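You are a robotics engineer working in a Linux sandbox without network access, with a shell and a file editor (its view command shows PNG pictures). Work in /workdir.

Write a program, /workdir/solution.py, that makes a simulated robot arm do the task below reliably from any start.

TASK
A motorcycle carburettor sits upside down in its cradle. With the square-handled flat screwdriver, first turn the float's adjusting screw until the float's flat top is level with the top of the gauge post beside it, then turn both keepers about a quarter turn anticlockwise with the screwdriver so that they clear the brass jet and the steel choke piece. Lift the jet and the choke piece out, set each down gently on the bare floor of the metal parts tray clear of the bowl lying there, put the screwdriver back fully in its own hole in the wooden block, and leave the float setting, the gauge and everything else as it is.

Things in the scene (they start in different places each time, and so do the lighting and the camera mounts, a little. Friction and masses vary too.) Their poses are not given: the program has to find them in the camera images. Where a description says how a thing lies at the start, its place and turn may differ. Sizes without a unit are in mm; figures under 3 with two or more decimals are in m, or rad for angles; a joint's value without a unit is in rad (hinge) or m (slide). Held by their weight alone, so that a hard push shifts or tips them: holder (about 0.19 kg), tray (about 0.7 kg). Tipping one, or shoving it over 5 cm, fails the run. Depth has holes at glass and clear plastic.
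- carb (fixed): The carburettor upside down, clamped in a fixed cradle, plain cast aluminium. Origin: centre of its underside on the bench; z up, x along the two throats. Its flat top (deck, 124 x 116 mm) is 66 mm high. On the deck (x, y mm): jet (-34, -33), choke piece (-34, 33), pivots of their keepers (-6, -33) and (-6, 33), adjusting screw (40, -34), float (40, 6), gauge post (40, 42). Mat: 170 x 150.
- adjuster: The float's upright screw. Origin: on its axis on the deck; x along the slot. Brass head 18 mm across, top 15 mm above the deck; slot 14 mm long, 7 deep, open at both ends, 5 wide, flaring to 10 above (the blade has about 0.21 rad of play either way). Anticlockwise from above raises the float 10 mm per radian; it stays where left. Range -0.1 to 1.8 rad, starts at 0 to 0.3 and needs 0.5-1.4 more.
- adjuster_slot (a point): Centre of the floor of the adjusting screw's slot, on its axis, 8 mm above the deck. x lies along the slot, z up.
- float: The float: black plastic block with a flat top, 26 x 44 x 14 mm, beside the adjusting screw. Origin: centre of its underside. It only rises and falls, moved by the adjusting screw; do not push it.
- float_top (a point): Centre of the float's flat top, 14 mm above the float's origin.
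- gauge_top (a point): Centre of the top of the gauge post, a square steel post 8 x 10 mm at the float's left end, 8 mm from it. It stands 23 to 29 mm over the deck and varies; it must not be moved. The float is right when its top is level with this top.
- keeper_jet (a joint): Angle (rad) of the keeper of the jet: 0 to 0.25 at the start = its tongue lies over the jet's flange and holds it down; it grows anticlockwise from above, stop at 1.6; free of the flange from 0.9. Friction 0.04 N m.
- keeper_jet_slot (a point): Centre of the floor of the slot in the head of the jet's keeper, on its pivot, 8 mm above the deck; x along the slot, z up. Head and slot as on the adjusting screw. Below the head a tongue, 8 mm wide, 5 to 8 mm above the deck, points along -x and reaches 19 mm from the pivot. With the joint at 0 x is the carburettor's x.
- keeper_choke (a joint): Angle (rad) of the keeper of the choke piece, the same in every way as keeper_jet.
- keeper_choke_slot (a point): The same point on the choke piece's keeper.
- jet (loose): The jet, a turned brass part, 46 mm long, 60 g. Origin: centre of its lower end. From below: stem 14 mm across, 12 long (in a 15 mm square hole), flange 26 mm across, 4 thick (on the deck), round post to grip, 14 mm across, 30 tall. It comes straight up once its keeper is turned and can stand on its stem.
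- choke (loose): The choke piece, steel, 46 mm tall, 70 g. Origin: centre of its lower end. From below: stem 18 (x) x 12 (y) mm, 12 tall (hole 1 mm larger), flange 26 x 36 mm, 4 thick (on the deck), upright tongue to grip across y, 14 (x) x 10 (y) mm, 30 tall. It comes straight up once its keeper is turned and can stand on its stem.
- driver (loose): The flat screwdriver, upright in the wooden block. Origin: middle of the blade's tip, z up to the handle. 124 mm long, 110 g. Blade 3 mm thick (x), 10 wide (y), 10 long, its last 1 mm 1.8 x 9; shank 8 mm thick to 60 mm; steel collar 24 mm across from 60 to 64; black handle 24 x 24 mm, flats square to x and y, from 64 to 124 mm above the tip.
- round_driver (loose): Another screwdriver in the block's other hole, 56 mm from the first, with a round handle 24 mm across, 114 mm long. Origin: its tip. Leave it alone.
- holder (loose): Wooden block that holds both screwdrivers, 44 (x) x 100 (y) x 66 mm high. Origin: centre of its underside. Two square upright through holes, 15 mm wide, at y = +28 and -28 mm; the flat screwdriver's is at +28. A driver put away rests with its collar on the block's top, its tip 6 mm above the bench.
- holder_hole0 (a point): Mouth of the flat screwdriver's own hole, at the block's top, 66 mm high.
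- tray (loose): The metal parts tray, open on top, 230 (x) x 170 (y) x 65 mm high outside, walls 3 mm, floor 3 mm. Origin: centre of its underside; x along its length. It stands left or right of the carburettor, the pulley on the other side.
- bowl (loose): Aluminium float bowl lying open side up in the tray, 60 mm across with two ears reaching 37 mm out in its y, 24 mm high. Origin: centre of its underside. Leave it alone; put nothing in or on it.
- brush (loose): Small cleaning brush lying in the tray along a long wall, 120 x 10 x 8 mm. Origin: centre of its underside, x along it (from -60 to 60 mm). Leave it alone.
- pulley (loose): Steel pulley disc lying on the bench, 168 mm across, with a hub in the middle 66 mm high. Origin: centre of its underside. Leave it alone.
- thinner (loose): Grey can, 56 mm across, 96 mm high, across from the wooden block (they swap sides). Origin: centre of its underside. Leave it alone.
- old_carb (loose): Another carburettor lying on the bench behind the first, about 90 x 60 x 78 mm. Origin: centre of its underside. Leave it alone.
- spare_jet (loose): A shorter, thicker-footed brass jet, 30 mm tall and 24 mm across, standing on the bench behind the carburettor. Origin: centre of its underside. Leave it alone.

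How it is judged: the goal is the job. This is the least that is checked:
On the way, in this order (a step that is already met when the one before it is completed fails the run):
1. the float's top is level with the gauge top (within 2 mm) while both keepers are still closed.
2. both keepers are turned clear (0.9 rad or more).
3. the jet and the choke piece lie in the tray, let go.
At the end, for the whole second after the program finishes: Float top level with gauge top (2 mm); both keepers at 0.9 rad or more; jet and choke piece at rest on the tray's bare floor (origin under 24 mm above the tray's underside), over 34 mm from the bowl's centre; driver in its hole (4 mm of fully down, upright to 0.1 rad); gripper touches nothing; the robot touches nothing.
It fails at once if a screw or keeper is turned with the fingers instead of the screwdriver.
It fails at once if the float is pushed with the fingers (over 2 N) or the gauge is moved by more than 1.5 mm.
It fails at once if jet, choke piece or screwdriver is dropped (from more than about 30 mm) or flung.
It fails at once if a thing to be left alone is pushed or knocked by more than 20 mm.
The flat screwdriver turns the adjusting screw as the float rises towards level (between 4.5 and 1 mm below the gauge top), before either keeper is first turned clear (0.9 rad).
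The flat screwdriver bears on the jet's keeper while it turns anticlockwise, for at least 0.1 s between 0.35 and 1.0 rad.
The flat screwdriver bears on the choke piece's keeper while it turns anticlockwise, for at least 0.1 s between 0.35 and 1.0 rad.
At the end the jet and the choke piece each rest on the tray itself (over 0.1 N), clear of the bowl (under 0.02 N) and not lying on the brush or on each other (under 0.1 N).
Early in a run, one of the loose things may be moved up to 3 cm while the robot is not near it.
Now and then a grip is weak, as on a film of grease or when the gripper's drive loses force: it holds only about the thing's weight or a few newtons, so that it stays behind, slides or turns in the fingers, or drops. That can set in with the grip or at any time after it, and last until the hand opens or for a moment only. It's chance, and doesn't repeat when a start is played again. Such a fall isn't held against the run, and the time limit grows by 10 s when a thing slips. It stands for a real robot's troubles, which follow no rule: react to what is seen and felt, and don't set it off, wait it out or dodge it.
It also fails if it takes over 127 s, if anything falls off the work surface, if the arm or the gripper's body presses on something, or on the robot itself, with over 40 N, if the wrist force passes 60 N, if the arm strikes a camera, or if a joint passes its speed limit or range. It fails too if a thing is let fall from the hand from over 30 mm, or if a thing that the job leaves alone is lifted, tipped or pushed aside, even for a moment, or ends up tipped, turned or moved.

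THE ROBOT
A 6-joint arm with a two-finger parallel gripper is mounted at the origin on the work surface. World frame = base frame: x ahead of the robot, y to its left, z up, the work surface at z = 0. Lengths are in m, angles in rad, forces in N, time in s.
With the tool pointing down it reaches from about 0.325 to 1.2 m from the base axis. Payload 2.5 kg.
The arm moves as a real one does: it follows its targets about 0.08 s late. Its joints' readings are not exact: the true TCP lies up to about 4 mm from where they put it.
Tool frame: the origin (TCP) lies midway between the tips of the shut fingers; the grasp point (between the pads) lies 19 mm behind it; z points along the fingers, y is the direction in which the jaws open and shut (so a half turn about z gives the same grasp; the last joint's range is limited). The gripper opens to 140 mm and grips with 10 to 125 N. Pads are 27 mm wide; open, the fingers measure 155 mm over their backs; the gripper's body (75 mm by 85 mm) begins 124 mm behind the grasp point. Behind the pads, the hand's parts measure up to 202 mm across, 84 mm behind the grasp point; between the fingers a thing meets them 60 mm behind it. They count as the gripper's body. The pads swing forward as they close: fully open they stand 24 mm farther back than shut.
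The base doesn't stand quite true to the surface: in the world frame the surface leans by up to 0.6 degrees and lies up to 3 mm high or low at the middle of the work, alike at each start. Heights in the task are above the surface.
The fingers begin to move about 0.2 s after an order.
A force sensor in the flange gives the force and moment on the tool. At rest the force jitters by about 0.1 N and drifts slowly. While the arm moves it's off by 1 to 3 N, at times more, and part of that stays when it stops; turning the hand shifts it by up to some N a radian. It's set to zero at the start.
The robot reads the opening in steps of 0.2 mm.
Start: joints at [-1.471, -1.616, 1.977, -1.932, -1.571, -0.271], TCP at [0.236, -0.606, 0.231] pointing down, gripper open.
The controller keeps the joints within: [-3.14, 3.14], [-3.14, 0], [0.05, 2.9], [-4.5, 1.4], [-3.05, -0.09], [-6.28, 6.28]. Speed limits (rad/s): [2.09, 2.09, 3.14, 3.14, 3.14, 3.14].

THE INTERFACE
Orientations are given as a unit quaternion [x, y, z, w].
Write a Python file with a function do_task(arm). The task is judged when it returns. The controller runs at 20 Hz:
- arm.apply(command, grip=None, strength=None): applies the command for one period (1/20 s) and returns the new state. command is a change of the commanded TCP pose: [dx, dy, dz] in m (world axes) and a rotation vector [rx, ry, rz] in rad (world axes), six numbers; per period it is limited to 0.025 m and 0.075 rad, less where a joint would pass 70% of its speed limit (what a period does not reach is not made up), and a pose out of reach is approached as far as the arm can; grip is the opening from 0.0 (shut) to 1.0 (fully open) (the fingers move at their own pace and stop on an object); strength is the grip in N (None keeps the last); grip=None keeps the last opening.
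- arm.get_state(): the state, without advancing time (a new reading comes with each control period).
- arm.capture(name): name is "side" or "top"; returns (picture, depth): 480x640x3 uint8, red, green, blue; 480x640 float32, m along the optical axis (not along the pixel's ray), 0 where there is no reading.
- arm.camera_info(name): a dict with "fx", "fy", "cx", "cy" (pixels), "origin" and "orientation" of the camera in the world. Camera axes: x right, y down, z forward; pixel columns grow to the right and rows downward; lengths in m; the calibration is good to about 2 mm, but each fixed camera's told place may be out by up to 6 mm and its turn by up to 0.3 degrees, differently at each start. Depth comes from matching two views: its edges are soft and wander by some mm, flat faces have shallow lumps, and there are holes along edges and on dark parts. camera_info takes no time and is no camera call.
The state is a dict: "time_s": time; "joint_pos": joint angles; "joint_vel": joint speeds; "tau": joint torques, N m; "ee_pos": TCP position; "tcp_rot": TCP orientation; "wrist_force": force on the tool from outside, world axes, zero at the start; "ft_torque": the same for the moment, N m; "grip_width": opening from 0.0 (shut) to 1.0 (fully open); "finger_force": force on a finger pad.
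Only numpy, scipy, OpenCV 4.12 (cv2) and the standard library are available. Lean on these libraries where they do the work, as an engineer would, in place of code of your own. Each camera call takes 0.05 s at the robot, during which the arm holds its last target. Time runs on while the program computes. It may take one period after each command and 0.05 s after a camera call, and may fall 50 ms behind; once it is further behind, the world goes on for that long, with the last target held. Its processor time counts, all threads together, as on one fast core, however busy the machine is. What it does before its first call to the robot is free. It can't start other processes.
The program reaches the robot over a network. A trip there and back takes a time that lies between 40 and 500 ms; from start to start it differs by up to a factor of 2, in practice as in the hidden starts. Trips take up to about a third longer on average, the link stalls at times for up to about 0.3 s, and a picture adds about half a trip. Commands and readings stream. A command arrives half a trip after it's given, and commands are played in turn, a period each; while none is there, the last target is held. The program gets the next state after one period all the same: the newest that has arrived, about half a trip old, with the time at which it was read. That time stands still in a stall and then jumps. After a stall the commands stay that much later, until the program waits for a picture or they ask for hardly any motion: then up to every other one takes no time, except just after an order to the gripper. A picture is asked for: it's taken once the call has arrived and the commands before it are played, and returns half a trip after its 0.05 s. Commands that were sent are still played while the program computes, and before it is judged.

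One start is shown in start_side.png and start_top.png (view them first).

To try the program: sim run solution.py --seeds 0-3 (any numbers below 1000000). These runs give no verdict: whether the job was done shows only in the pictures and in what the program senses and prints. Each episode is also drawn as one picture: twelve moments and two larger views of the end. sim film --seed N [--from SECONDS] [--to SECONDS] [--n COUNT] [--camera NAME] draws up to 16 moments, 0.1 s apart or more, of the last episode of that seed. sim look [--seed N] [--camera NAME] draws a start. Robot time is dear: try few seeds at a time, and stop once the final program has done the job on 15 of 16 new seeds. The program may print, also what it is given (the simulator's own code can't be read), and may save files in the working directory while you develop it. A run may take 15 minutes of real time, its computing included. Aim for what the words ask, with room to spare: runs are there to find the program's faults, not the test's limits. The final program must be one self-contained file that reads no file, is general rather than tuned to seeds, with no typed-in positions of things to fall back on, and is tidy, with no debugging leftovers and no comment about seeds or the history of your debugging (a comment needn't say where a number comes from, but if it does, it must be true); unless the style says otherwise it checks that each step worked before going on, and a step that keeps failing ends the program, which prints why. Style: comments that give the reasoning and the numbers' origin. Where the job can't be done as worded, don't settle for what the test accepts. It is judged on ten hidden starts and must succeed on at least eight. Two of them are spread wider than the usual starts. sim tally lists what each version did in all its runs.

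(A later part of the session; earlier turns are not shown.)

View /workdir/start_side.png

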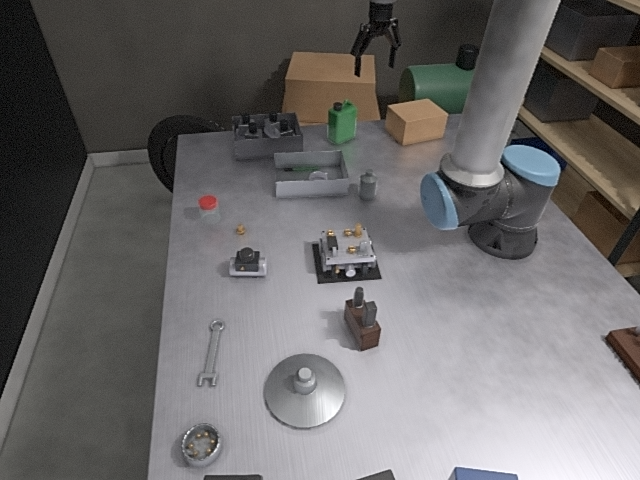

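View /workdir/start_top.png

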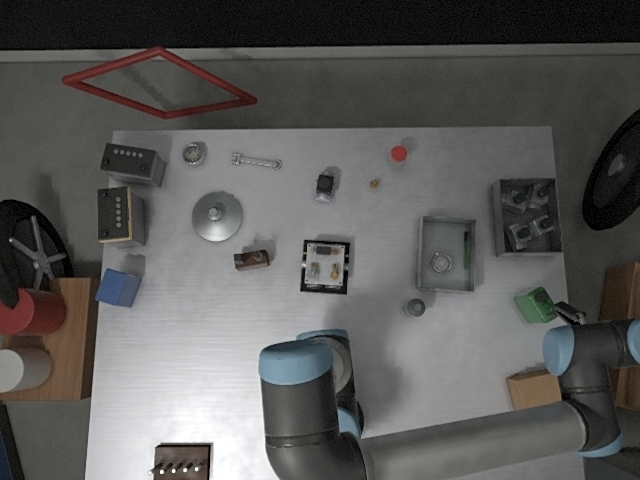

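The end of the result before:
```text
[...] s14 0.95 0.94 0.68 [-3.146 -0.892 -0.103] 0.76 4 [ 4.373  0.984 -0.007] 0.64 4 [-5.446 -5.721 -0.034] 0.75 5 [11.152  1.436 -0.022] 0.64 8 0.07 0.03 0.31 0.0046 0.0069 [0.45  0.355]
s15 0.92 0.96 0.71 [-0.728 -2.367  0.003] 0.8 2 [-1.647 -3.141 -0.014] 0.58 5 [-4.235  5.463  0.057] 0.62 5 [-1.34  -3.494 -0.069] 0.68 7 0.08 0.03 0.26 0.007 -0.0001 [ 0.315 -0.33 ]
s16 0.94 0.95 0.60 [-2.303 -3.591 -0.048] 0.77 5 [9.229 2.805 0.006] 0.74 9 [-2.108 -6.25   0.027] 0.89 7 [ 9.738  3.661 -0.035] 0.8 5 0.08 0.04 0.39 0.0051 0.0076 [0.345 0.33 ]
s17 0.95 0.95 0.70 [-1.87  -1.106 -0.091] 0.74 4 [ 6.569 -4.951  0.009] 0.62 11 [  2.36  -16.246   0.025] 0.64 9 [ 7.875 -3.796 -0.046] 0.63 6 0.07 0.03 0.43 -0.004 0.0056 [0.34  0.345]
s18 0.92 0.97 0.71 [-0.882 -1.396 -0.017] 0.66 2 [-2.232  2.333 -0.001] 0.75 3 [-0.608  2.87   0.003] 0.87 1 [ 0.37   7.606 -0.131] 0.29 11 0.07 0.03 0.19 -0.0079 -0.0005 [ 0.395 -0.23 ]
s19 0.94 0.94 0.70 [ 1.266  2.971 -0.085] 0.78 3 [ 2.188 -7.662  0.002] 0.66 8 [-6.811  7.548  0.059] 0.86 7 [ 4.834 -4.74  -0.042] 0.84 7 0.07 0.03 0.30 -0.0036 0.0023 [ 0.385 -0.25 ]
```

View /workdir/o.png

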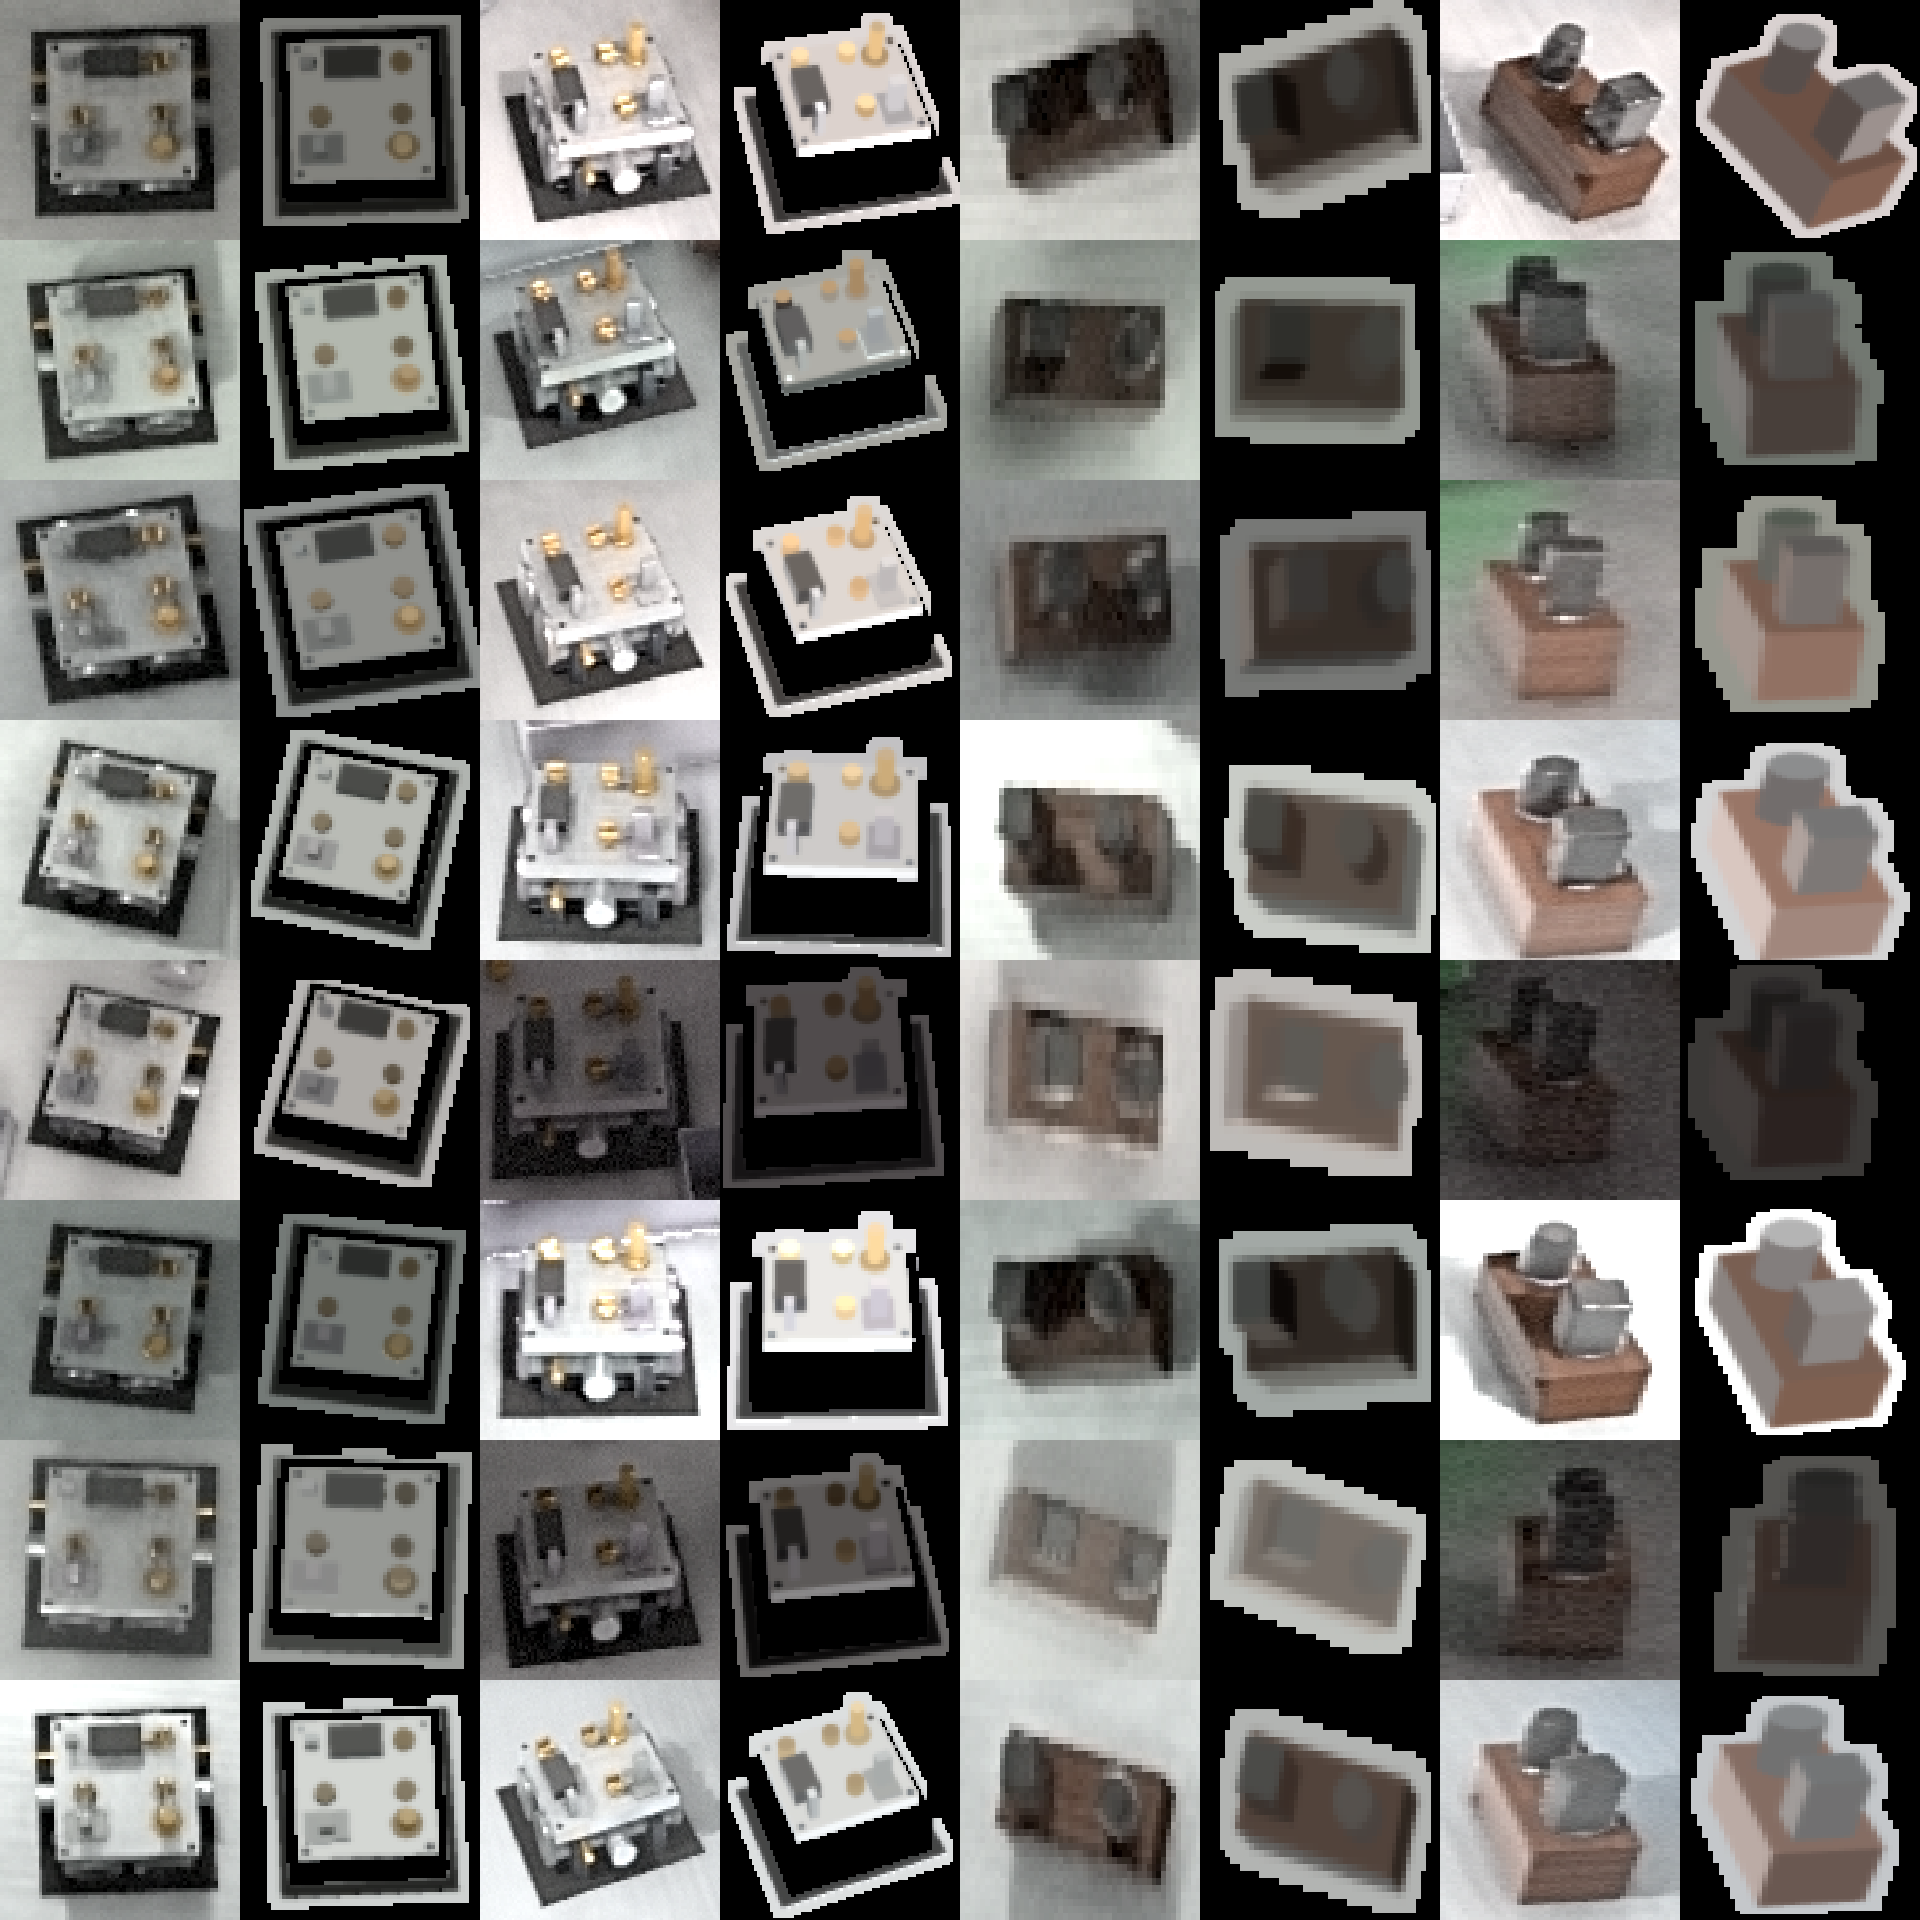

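```bash
cd /workdir; cat > mot.py <<'E'

import pickle
DT=0.05
class Hand:
    def __init__(self, arm):
        self.arm=arm; self.state=arm.get_state()
        self.pos=np.array(self.state['ee_pos']); 
        m=Rotation.from_quat(self.state['tcp_rot']).as_matrix(); self.yaw=np.arctan2(m[1,0],m[0,0])
        self.log=[]; self.tag=''
    def step(self,pos=None,yaw=None,grip=None,strength=None):
        pos=self.pos if pos is None else np.array(pos,float); yaw=self.yaw if yaw is None else yaw
        self.state=self.arm.apply(np.r_[pos-self.pos,0,0,yaw-self.yaw],grip=grip,strength=strength)
        self.pos,self.yaw=pos,yaw
        self.log.append(dict(self.state,cmd=np.r_[pos,yaw],tag=self.tag))
    def wait(self,t):
        for _ in range(round(t/DT)): self.step()
    def move(self,pos,yaw=None,speed=.3):
        yaw=self.yaw if yaw is None else yaw; pos=np.array(pos,float)
        a=np.r_[np.hypot(*self.pos[:2]),np.arctan2(self.pos[1],self.pos[0]),self.pos[2],self.yaw]
        b=np.r_[np.hypot(*pos[:2]),np.arctan2(pos[1],pos[0]),pos[2],yaw]
        d=np.linalg.norm(pos-self.pos)
        n=int(np.ceil(max(1.6*d/speed,1.6*abs(yaw-self.yaw)/1.3,np.sqrt(5*d/1.5),.1)/DT))
        for i in range(1,n+1):
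            r,t,z,y=a+(b-a)*(1-np.cos(np.pi*i/n))/2
            self.step([r*np.cos(t),r*np.sin(t),z],y)
    def touch(self,d,dist,v,lim=3,hold=.6):
        self.wait(.7); f0=np.mean([s['wrist_force'] for s in self.log[-4:]],0); d=np.array(d,float); p0=self.pos
        while (self.pos-p0)@d<dist:
            self.step(self.pos+d*v*DT)
            if -(self.state['wrist_force']-f0)@d>lim:
                p=np.array(self.state['ee_pos']); self.wait(hold); return p
E
cat > e1_.py <<'E'
def do_task(arm):
    h=Hand(arm)
    try: run(arm,h)
    finally: pickle.dump(h.log,open('/workdir/log.pk','wb'))
def run(arm,h):
    V={n:View(arm.camera_info(n),*arm.capture(n)) for n in ('top','side')}
    H=V['top'].height_map(); yaws=np.arange(-.7,.71,.1)
    c,_=search(V['top'],H,CARB_RELIEF,yaws); k,_=search(V['top'],H,HOLDER_RELIEF,yaws)
    c,_=ModelFit(V['top'],carb_model,c).solve(c,[1e-3,1e-3,.02],12)
    c2,_=ModelFit(V['side'],carb_model,c).solve(c,[1e-3,1e-3,.02],12)
    k,_=ModelFit(V['top'],holder_model,k).solve(k,[1e-3,1e-3,.02],12)
    print(c,c2,k,V['top'].bench,V['side'].bench)
    m=(c+c2)/2; m[2]=c[2]; y=c[2]
    h.tag='go'; h.step(grip=0,strength=10)
    h.move([*m[:2],.2],y); h.move([*m[:2],.078])
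    h.tag='deck'; p=h.touch([0,0,-1],.025,.005); zd=p[2]; print('deck',p)
    h.tag='up'; h.move([*m[:2],zd+.045]); h.step(grip=45/140)
    j=place(m,(-34,-33))
    for yy in (y,y-np.pi/2):
        h.tag='tojet'; h.move([*j,zd+.045],yy); h.move([*j,zd+.02]); h.wait(.6)
        h.tag='pinch%d'%(yy!=y); h.step(grip=0); h.wait(1.5); h.tag='open%d'%(yy!=y); h.step(grip=45/140); h.wait(1)
        h.move([*j,zd+.045])
E
cat per.py mot.py e1_.py > e1.py; sim run e1.py --seeds 1
cat > show.py <<'E'
import pickle,sys,numpy as np
from scipy.spatial.transform import Rotation as R
np.set_printoptions(precision=2,suppress=True,linewidth=220,floatmode='fixed')
L=pickle.load(open(sys.argv[1],'rb')); st=int(sys.argv[2])
for i,s in enumerate(L):
    if s['tag'] in sys.argv[3:] and i%st==0:
        m=R.from_quat(s['tcp_rot']).as_matrix()
        print(s['tag'],'%.2f'%s['time_s'],s['cmd'][:3]*1e3,'%.3f'%s['cmd'][3],(s['ee_pos']-s['cmd'][:3])*1e3,'%.3f'%np.arctan2(m[1,0],m[0,0]),s['wrist_force'],s['ft_torque']*10,'%.1f %.1f'%(s['grip_width']*140,s['finger_force']))
E
python3 show.py log.pk 6 go; python3 show.py log.pk 1 deck pinch0 pinch1;python3 show.py log.pk 3 open0
```

```text
seed 1: stopped at 9.25 s: the force at the wrist passed 60 N (9.25 s, 0.32 s of it while the program computed)
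  peaks (forces smoothed over 0.04 s; joint_speed as a share of its limit): {'wrist_N': 61.54, 'joint_speed': 0.23}
  printed:
    [ 0.57803459 -0.03647226  0.07682772] [ 0.58080092 -0.03860846  0.06002958] [ 0.41025038 -0.21877052 -0.06106533] [-0.00466853  0.00920649  0.00221115] [-4.17290522e-03  2.61940564e-03  6.15747068e-05]
seed 1 drawn, picture: /workdir/pics/film_21_1.png
1 run
go 1.31 [ 235.53 -605.84  231.21] -1.200 [-0.00  0.01 -0.01] -1.200 [0.12 0.05 0.18] [-0.07 -0.04  0.04] 139.9 0.0
go 1.62 [ 247.07 -599.91  230.66] -1.178 [-11.54  -5.93   0.54] -1.200 [0.07 0.18 0.26] [ 0.00 -0.03 -0.13] 139.9 0.0
go 1.91 [ 280.04 -581.30  229.06] -1.112 [-39.88 -22.22   1.95] -1.191 [ 0.00 -0.26  0.28] [-0.48  0.56  0.04] 113.6 0.0
go 2.21 [ 329.66 -548.08  226.52] -1.008 [-66.96 -43.34   3.40] -1.147 [ 0.15  0.38 -0.23] [-0.78  0.91 -0.03] 38.5 0.0
go 2.51 [ 388.57 -498.72  223.21] -0.873 [-83.95 -67.00   4.63] -1.061 [-0.35  1.09  0.21] [-0.58  0.32  0.05] 0.0 0.0
go 2.81 [ 448.12 -433.78  219.37] -0.715 [-88.01 -90.33   5.51] -0.940 [0.57 0.18 0.98] [-0.41  0.19  0.36] 0.0 0.0
go 3.11 [ 500.25 -356.98  215.26] -0.547 [ -79.85 -109.38    5.99] -0.792 [ 1.64  0.30 -0.43] [-0.37 -0.11  0.41] 0.0 0.0
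go 3.41 [ 539.46 -274.93  211.18] -0.380 [ -62.59 -119.63    6.06] -0.628 [2.40 1.50 0.32] [-0.21 -0.38  0.35] 0.0 0.0
go 3.72 [ 564.07 -195.83  207.41] -0.226 [ -40.35 -115.99    5.59] -0.454 [ 1.83  2.46 -0.03] [ 0.12 -0.46  0.47] 0.0 0.0
go 4.00 [ 576.05 -127.52  204.21] -0.095 [ -22.59 -107.30    5.05] -0.302 [ 1.68  3.67 -0.82] [ 0.35 -0.49  0.62] 0.0 0.0
go 4.31 [579.68 -76.15 201.81] 0.003 [ -8.01 -82.20   3.86] -0.154 [ 2.93  3.68 -0.64] [ 0.67 -0.36  0.62] 0.0 0.0
go 4.60 [579.69 -45.62 200.38] 0.061 [ -1.13 -54.17   2.53] -0.043 [2.20 3.94 0.74] [ 0.75 -0.23  0.75] 0.0 0.0
go 4.91 [579.42 -37.54 198.47] 0.077 [  0.44 -20.07   2.48] 0.038 [ 1.17  4.47 -0.40] [0.85 0.06 0.56] 0.0 0.0
go 5.17 [579.42 -37.54 139.00] 0.077 [ 0.07 -2.31 61.12] 0.072 [1.32 4.88 0.30] [ 0.77 -0.09  0.86] 0.0 0.0
go 5.51 [579.42 -37.54  79.53] 0.077 [ 0.55 -0.18 95.37] 0.077 [1.49 4.76 1.73] [0.36 0.06 0.80] 0.0 0.0
deck 5.58 [579.42 -37.54  78.00] 0.077 [ 0.51 -0.17 79.01] 0.077 [1.55 4.74 0.66] [ 0.12 -0.06  0.86] 0.0 0.0
deck 5.64 [579.42 -37.54  78.00] 0.077 [ 0.40 -0.12 63.55] 0.077 [ 2.13  4.91 -0.12] [ 0.42 -0.00  0.87] 0.0 0.0
deck 5.69 [579.42 -37.54  78.00] 0.077 [ 0.27 -0.09 50.12] 0.077 [ 1.28  4.36 -0.55] [ 0.19 -0.02  0.76] 0.0 0.0
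deck 5.74 [579.42 -37.54  78.00] 0.077 [ 0.11 -0.03 37.24] 0.077 [ 1.19  4.97 -0.38] [ 0.13 -0.28  0.78] 0.0 0.0
deck 5.81 [579.42 -37.54  78.00] 0.077 [-0.12  0.04 22.04] 0.077 [ 1.01  4.33 -1.62] [ 0.21 -0.22  0.70] 0.0 0.0
deck 5.86 [579.42 -37.54  78.00] 0.077 [-0.28  0.09 12.85] 0.077 [ 1.55  4.27 -1.42] [ 0.18 -0.10  0.85] 0.0 0.0
deck 5.91 [579.42 -37.54  78.00] 0.077 [-0.41  0.13  6.08] 0.077 [ 1.16  5.47 -1.98] [ 0.19 -0.34  0.76] 0.0 0.0
deck 5.96 [579.42 -37.54  78.00] 0.077 [-0.49  0.16  2.09] 0.077 [ 0.83  4.66 -1.64] [ 0.29 -0.04  0.70] 0.0 0.0
deck 6.00 [579.42 -37.54  78.00] 0.077 [-0.51  0.17  0.49] 0.077 [ 0.39  4.15 -0.61] [-0.02 -0.05  0.71] 0.0 0.0
deck 6.06 [579.42 -37.54  78.00] 0.077 [-0.31  0.10 -0.12] 0.077 [ 1.46  4.40 -0.02] [ 0.12 -0.18  0.78] 0.0 0.0
deck 6.10 [579.42 -37.54  78.00] 0.077 [-0.18  0.06 -0.14] 0.077 [1.31 4.72 0.38] [-0.03 -0.29  0.92] 0.0 0.0
deck 6.16 [579.42 -37.54  78.00] 0.077 [-0.08  0.03 -0.09] 0.077 [1.47 4.60 0.08] [ 0.11 -0.14  0.89] 0.0 0.0
deck 6.22 [579.42 -37.54  78.00] 0.077 [-0.04  0.01 -0.06] 0.077 [1.14 4.69 0.16] [ 0.31 -0.07  0.94] 0.0 0.0
deck 6.25 [579.42 -37.54  78.00] 0.077 [-0.01 -0.00 -0.03] 0.077 [1.10 4.79 0.28] [ 0.17 -0.08  0.81] 0.0 0.0
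deck 6.31 [579.42 -37.54  77.75] 0.077 [-0.01  0.01  0.23] 0.077 [1.16 4.62 0.35] [ 0.25 -0.16  0.65] 0.0 0.0
deck 6.35 [579.42 -37.54  77.50] 0.077 [-0.01 -0.00  0.50] 0.077 [ 1.08  4.53 -0.05] [ 0.26 -0.18  0.80] 0.0 0.0
deck 6.42 [579.42 -37.54  77.25] 0.077 [-0.01  0.01  0.75] 0.077 [1.06 4.62 0.14] [ 0.20 -0.08  0.77] 0.0 0.0
deck 6.46 [579.42 -37.54  77.00] 0.077 [-0.01  0.00  1.00] 0.077 [0.73 4.76 0.27] [ 0.23 -0.05  0.90] 0.0 0.0
deck 6.51 [579.42 -37.54  76.75] 0.077 [-0.02  0.01  1.23] 0.077 [1.20 4.70 0.23] [ 0.17 -0.11  0.79] 0.0 0.0
deck 6.56 [579.42 -37.54  76.50] 0.077 [-0.00  0.00  1.50] 0.077 [1.18 4.44 0.16] [ 0.17 -0.08  0.96] 0.0 0.0
deck 6.61 [579.42 -37.54  76.25] 0.077 [-0.01  0.00  1.76] 0.077 [1.06 4.76 0.17] [ 0.23 -0.24  0.81] 0.0 0.0
deck 6.67 [579.42 -37.54  76.00] 0.077 [-0.01  0.00  1.99] 0.077 [0.90 4.64 0.59] [0.22 0.08 0.63] 0.0 0.0
deck 6.71 [579.42 -37.54  75.75] 0.077 [ 0.03 -0.01  2.16] 0.077 [0.77 4.68 0.41] [ 0.11 -0.11  0.60] 0.0 0.0
deck 6.75 [579.42 -37.54  75.50] 0.077 [0.02 0.00 2.25] 0.077 [1.10 4.74 0.26] [ 0.25 -0.10  0.77] 0.0 0.0
deck 6.78 [579.42 -37.54  75.25] 0.077 [ 0.02 -0.00  2.39] 0.077 [1.09 4.68 0.29] [ 0.27 -0.20  0.79] 0.0 0.0
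deck 6.84 [579.42 -37.54  75.00] 0.077 [0.00 0.00 2.31] 0.077 [ 1.04  4.89 -0.03] [ 0.22 -0.07  0.94] 0.0 0.0
deck 6.88 [579.42 -37.54  74.75] 0.077 [ 0.01 -0.01  2.39] 0.077 [1.31 5.01 0.18] [ 0.34 -0.09  0.77] 0.0 0.0
deck 6.96 [579.42 -37.54  74.50] 0.077 [-0.01  0.00  2.22] 0.077 [1.41 5.11 0.36] [ 0.23 -0.30  1.02] 0.0 0.0
deck 7.01 [579.42 -37.54  74.25] 0.077 [-0.01  0.01  2.22] 0.077 [1.68 4.63 0.36] [ 0.09 -0.35  0.84] 0.0 0.0
deck 7.06 [579.42 -37.54  74.00] 0.077 [0.01 0.01 2.22] 0.077 [1.74 4.68 0.14] [ 0.21 -0.04  0.88] 0.0 0.0
deck 7.11 [579.42 -37.54  73.75] 0.077 [0.00 0.00 2.22] 0.077 [1.54 4.89 0.39] [ 0.29 -0.15  0.83] 0.0 0.0
deck 7.17 [579.42 -37.54  73.50] 0.077 [0.00 0.00 2.18] 0.077 [1.38 4.60 0.13] [ 0.27 -0.14  0.80] 0.0 0.0
deck 7.20 [579.42 -37.54  73.25] 0.077 [-0.01  0.00  2.25] 0.077 [1.25 4.42 0.24] [ 0.27 -0.06  0.80] 0.0 0.0
deck 7.24 [579.42 -37.54  73.00] 0.077 [-0.01  0.00  2.30] 0.077 [1.42 4.48 0.02] [ 0.04 -0.01  0.67] 0.0 0.0
deck 7.30 [579.42 -37.54  72.75] 0.077 [-0.02  0.00  2.25] 0.077 [1.19 4.38 0.01] [ 0.28 -0.20  0.79] 0.0 0.0
deck 7.35 [579.42 -37.54  72.50] 0.077 [ 0.00 -0.00  2.27] 0.077 [1.07 4.24 0.35] [ 0.25 -0.16  0.82] 0.0 0.0
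deck 7.39 [579.42 -37.54  72.25] 0.077 [-0.01  0.01  2.29] 0.077 [1.21 4.24 0.39] [ 0.39 -0.14  0.80] 0.0 0.0
deck 7.46 [579.42 -37.54  72.00] 0.077 [-0.01  0.00  2.21] 0.077 [1.14 4.40 0.54] [0.22 0.01 0.69] 0.0 0.0
deck 7.51 [579.42 -37.54  71.75] 0.077 [-0.00 -0.01  2.22] 0.077 [0.88 4.43 0.56] [-0.12 -0.04  0.73] 0.0 0.0
deck 7.55 [579.42 -37.54  71.50] 0.077 [-0.00  0.00  2.26] 0.077 [1.00 4.50 0.35] [ 0.18 -0.20  0.77] 0.0 0.0
deck 7.62 [579.42 -37.54  71.25] 0.077 [0.02 0.01 2.19] 0.077 [0.96 4.84 0.12] [0.23 0.03 0.76] 0.0 0.0
deck 7.66 [579.42 -37.54  71.00] 0.077 [-0.01  0.01  2.21] 0.077 [0.97 4.45 0.53] [0.31 0.05 0.53] 0.0 0.0
deck 7.69 [579.42 -37.54  70.75] 0.077 [-0.01 -0.00  2.29] 0.077 [1.33 4.50 0.21] [ 0.34 -0.15  0.94] 0.0 0.0
deck 7.76 [579.42 -37.54  70.50] 0.077 [0.01 0.01 2.22] 0.077 [1.60 4.33 0.63] [ 0.11 -0.13  0.87] 0.0 0.0
deck 7.79 [579.42 -37.54  70.25] 0.077 [-0.02 -0.00  2.29] 0.077 [1.49 4.43 0.64] [ 0.05 -0.29  0.79] 0.0 0.0
deck 7.86 [579.42 -37.54  70.00] 0.077 [0.00 0.01 2.22] 0.077 [1.64 4.47 0.44] [ 0.16 -0.07  1.01] 0.0 0.0
deck 7.90 [579.42 -37.54  69.75] 0.077 [-0.01  0.01  2.26] 0.077 [1.57 4.51 0.47] [ 0.29 -0.10  0.72] 0.0 0.0
deck 7.95 [579.42 -37.54  69.50] 0.077 [0.01 0.01 2.27] 0.077 [1.77 4.31 0.58] [ 0.05 -0.03  0.79] 0.0 0.0
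deck 8.02 [579.42 -37.54  69.25] 0.077 [0.00 0.01 2.17] 0.077 [1.79 4.42 0.87] [ 0.36 -0.25  0.77] 0.0 0.0
deck 8.07 [579.42 -37.54  69.00] 0.077 [-0.01  0.00  2.17] 0.077 [1.55 4.73 0.65] [ 0.08 -0.17  0.81] 0.0 0.0
deck 8.08 [579.42 -37.54  68.75] 0.077 [-0.01  0.01  2.34] 0.077 [1.66 4.44 0.81] [ 0.20 -0.00  0.70] 0.0 0.0
deck 8.16 [579.42 -37.54  68.50] 0.077 [-0.01  0.01  2.21] 0.077 [1.97 4.79 0.58] [ 0.19 -0.20  0.79] 0.0 0.0
deck 8.20 [579.42 -37.54  68.25] 0.077 [0.01 0.01 2.27] 0.077 [1.85 4.85 0.55] [ 0.15 -0.19  0.81] 0.0 0.0
deck 8.26 [579.42 -37.54  68.00] 0.077 [-0.00  0.01  2.22] 0.077 [1.45 4.56 0.53] [ 0.28 -0.08  0.77] 0.0 0.0
deck 8.30 [579.42 -37.54  67.75] 0.077 [0.01 0.01 2.27] 0.077 [1.41 4.56 0.80] [ 0.28 -0.24  0.60] 0.0 0.0
deck 8.36 [579.42 -37.54  67.50] 0.077 [0.00 0.01 2.22] 0.077 [1.54 4.22 0.52] [ 0.03 -0.12  0.71] 0.0 0.0
deck 8.39 [579.42 -37.54  67.25] 0.077 [-0.02  0.00  2.29] 0.077 [1.47 4.42 0.65] [ 0.15 -0.15  0.66] 0.0 0.0
deck 8.46 [579.42 -37.54  67.00] 0.077 [0.01 0.01 2.22] 0.077 [1.25 4.60 0.51] [ 0.17 -0.40  0.81] 0.0 0.0
deck 8.51 [579.42 -37.54  66.75] 0.077 [-0.01  0.00  2.21] 0.077 [1.37 4.48 0.59] [ 0.23 -0.16  0.77] 0.0 0.0
deck 8.54 [579.42 -37.54  66.50] 0.077 [-0.01  0.01  2.30] 0.077 [1.25 4.73 0.40] [ 0.06 -0.03  0.69] 0.0 0.0
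deck 8.61 [579.42 -37.54  66.25] 0.077 [0.00 0.00 2.22] 0.077 [1.25 4.83 0.55] [ 0.18 -0.26  0.90] 0.0 0.0
deck 8.66 [579.42 -37.54  66.00] 0.077 [-0.00  0.01  2.21] 0.077 [1.10 4.63 0.40] [ 0.06 -0.24  0.85] 0.0 0.0
deck 8.71 [579.42 -37.54  65.75] 0.077 [-0.00 -0.00  2.21] 0.077 [1.22 4.45 0.46] [ 0.09 -0.09  0.95] 0.0 0.0
deck 8.76 [579.42 -37.54  65.50] 0.077 [-0.00  0.00  2.23] 0.077 [1.32 4.76 0.53] [-0.05 -0.04  0.87] 0.0 0.0
deck 8.79 [579.42 -37.54  65.25] 0.077 [0.01 0.00 2.31] 0.077 [1.33 5.03 0.45] [ 0.27 -0.07  0.69] 0.0 0.0
deck 8.82 [579.42 -37.54  65.00] 0.077 [-0.01  0.00  2.38] 0.077 [1.10 4.59 0.57] [0.01 0.06 0.61] 0.0 0.0
deck 8.91 [579.42 -37.54  64.75] 0.077 [-0.01 -0.00  2.21] 0.077 [1.01 4.56 0.37] [ 0.26 -0.15  0.83] 0.0 0.0
deck 8.96 [579.42 -37.54  64.50] 0.077 [ 0.02 -0.01  2.29] 0.077 [-4.97  6.47 12.73] [ 6.22 22.00  0.84] 0.0 6.3
deck 9.01 [579.42 -37.54  64.50] 0.077 [ 0.08 -0.05  2.27] 0.077 [-9.53  7.58 20.23] [10.73 39.40  0.76] 0.0 9.9
deck 9.05 [579.42 -37.54  64.50] 0.077 [ 0.09 -0.07  2.22] 0.077 [-13.26   8.57  26.99] [14.60 53.16  0.97] 0.0 13.3
```

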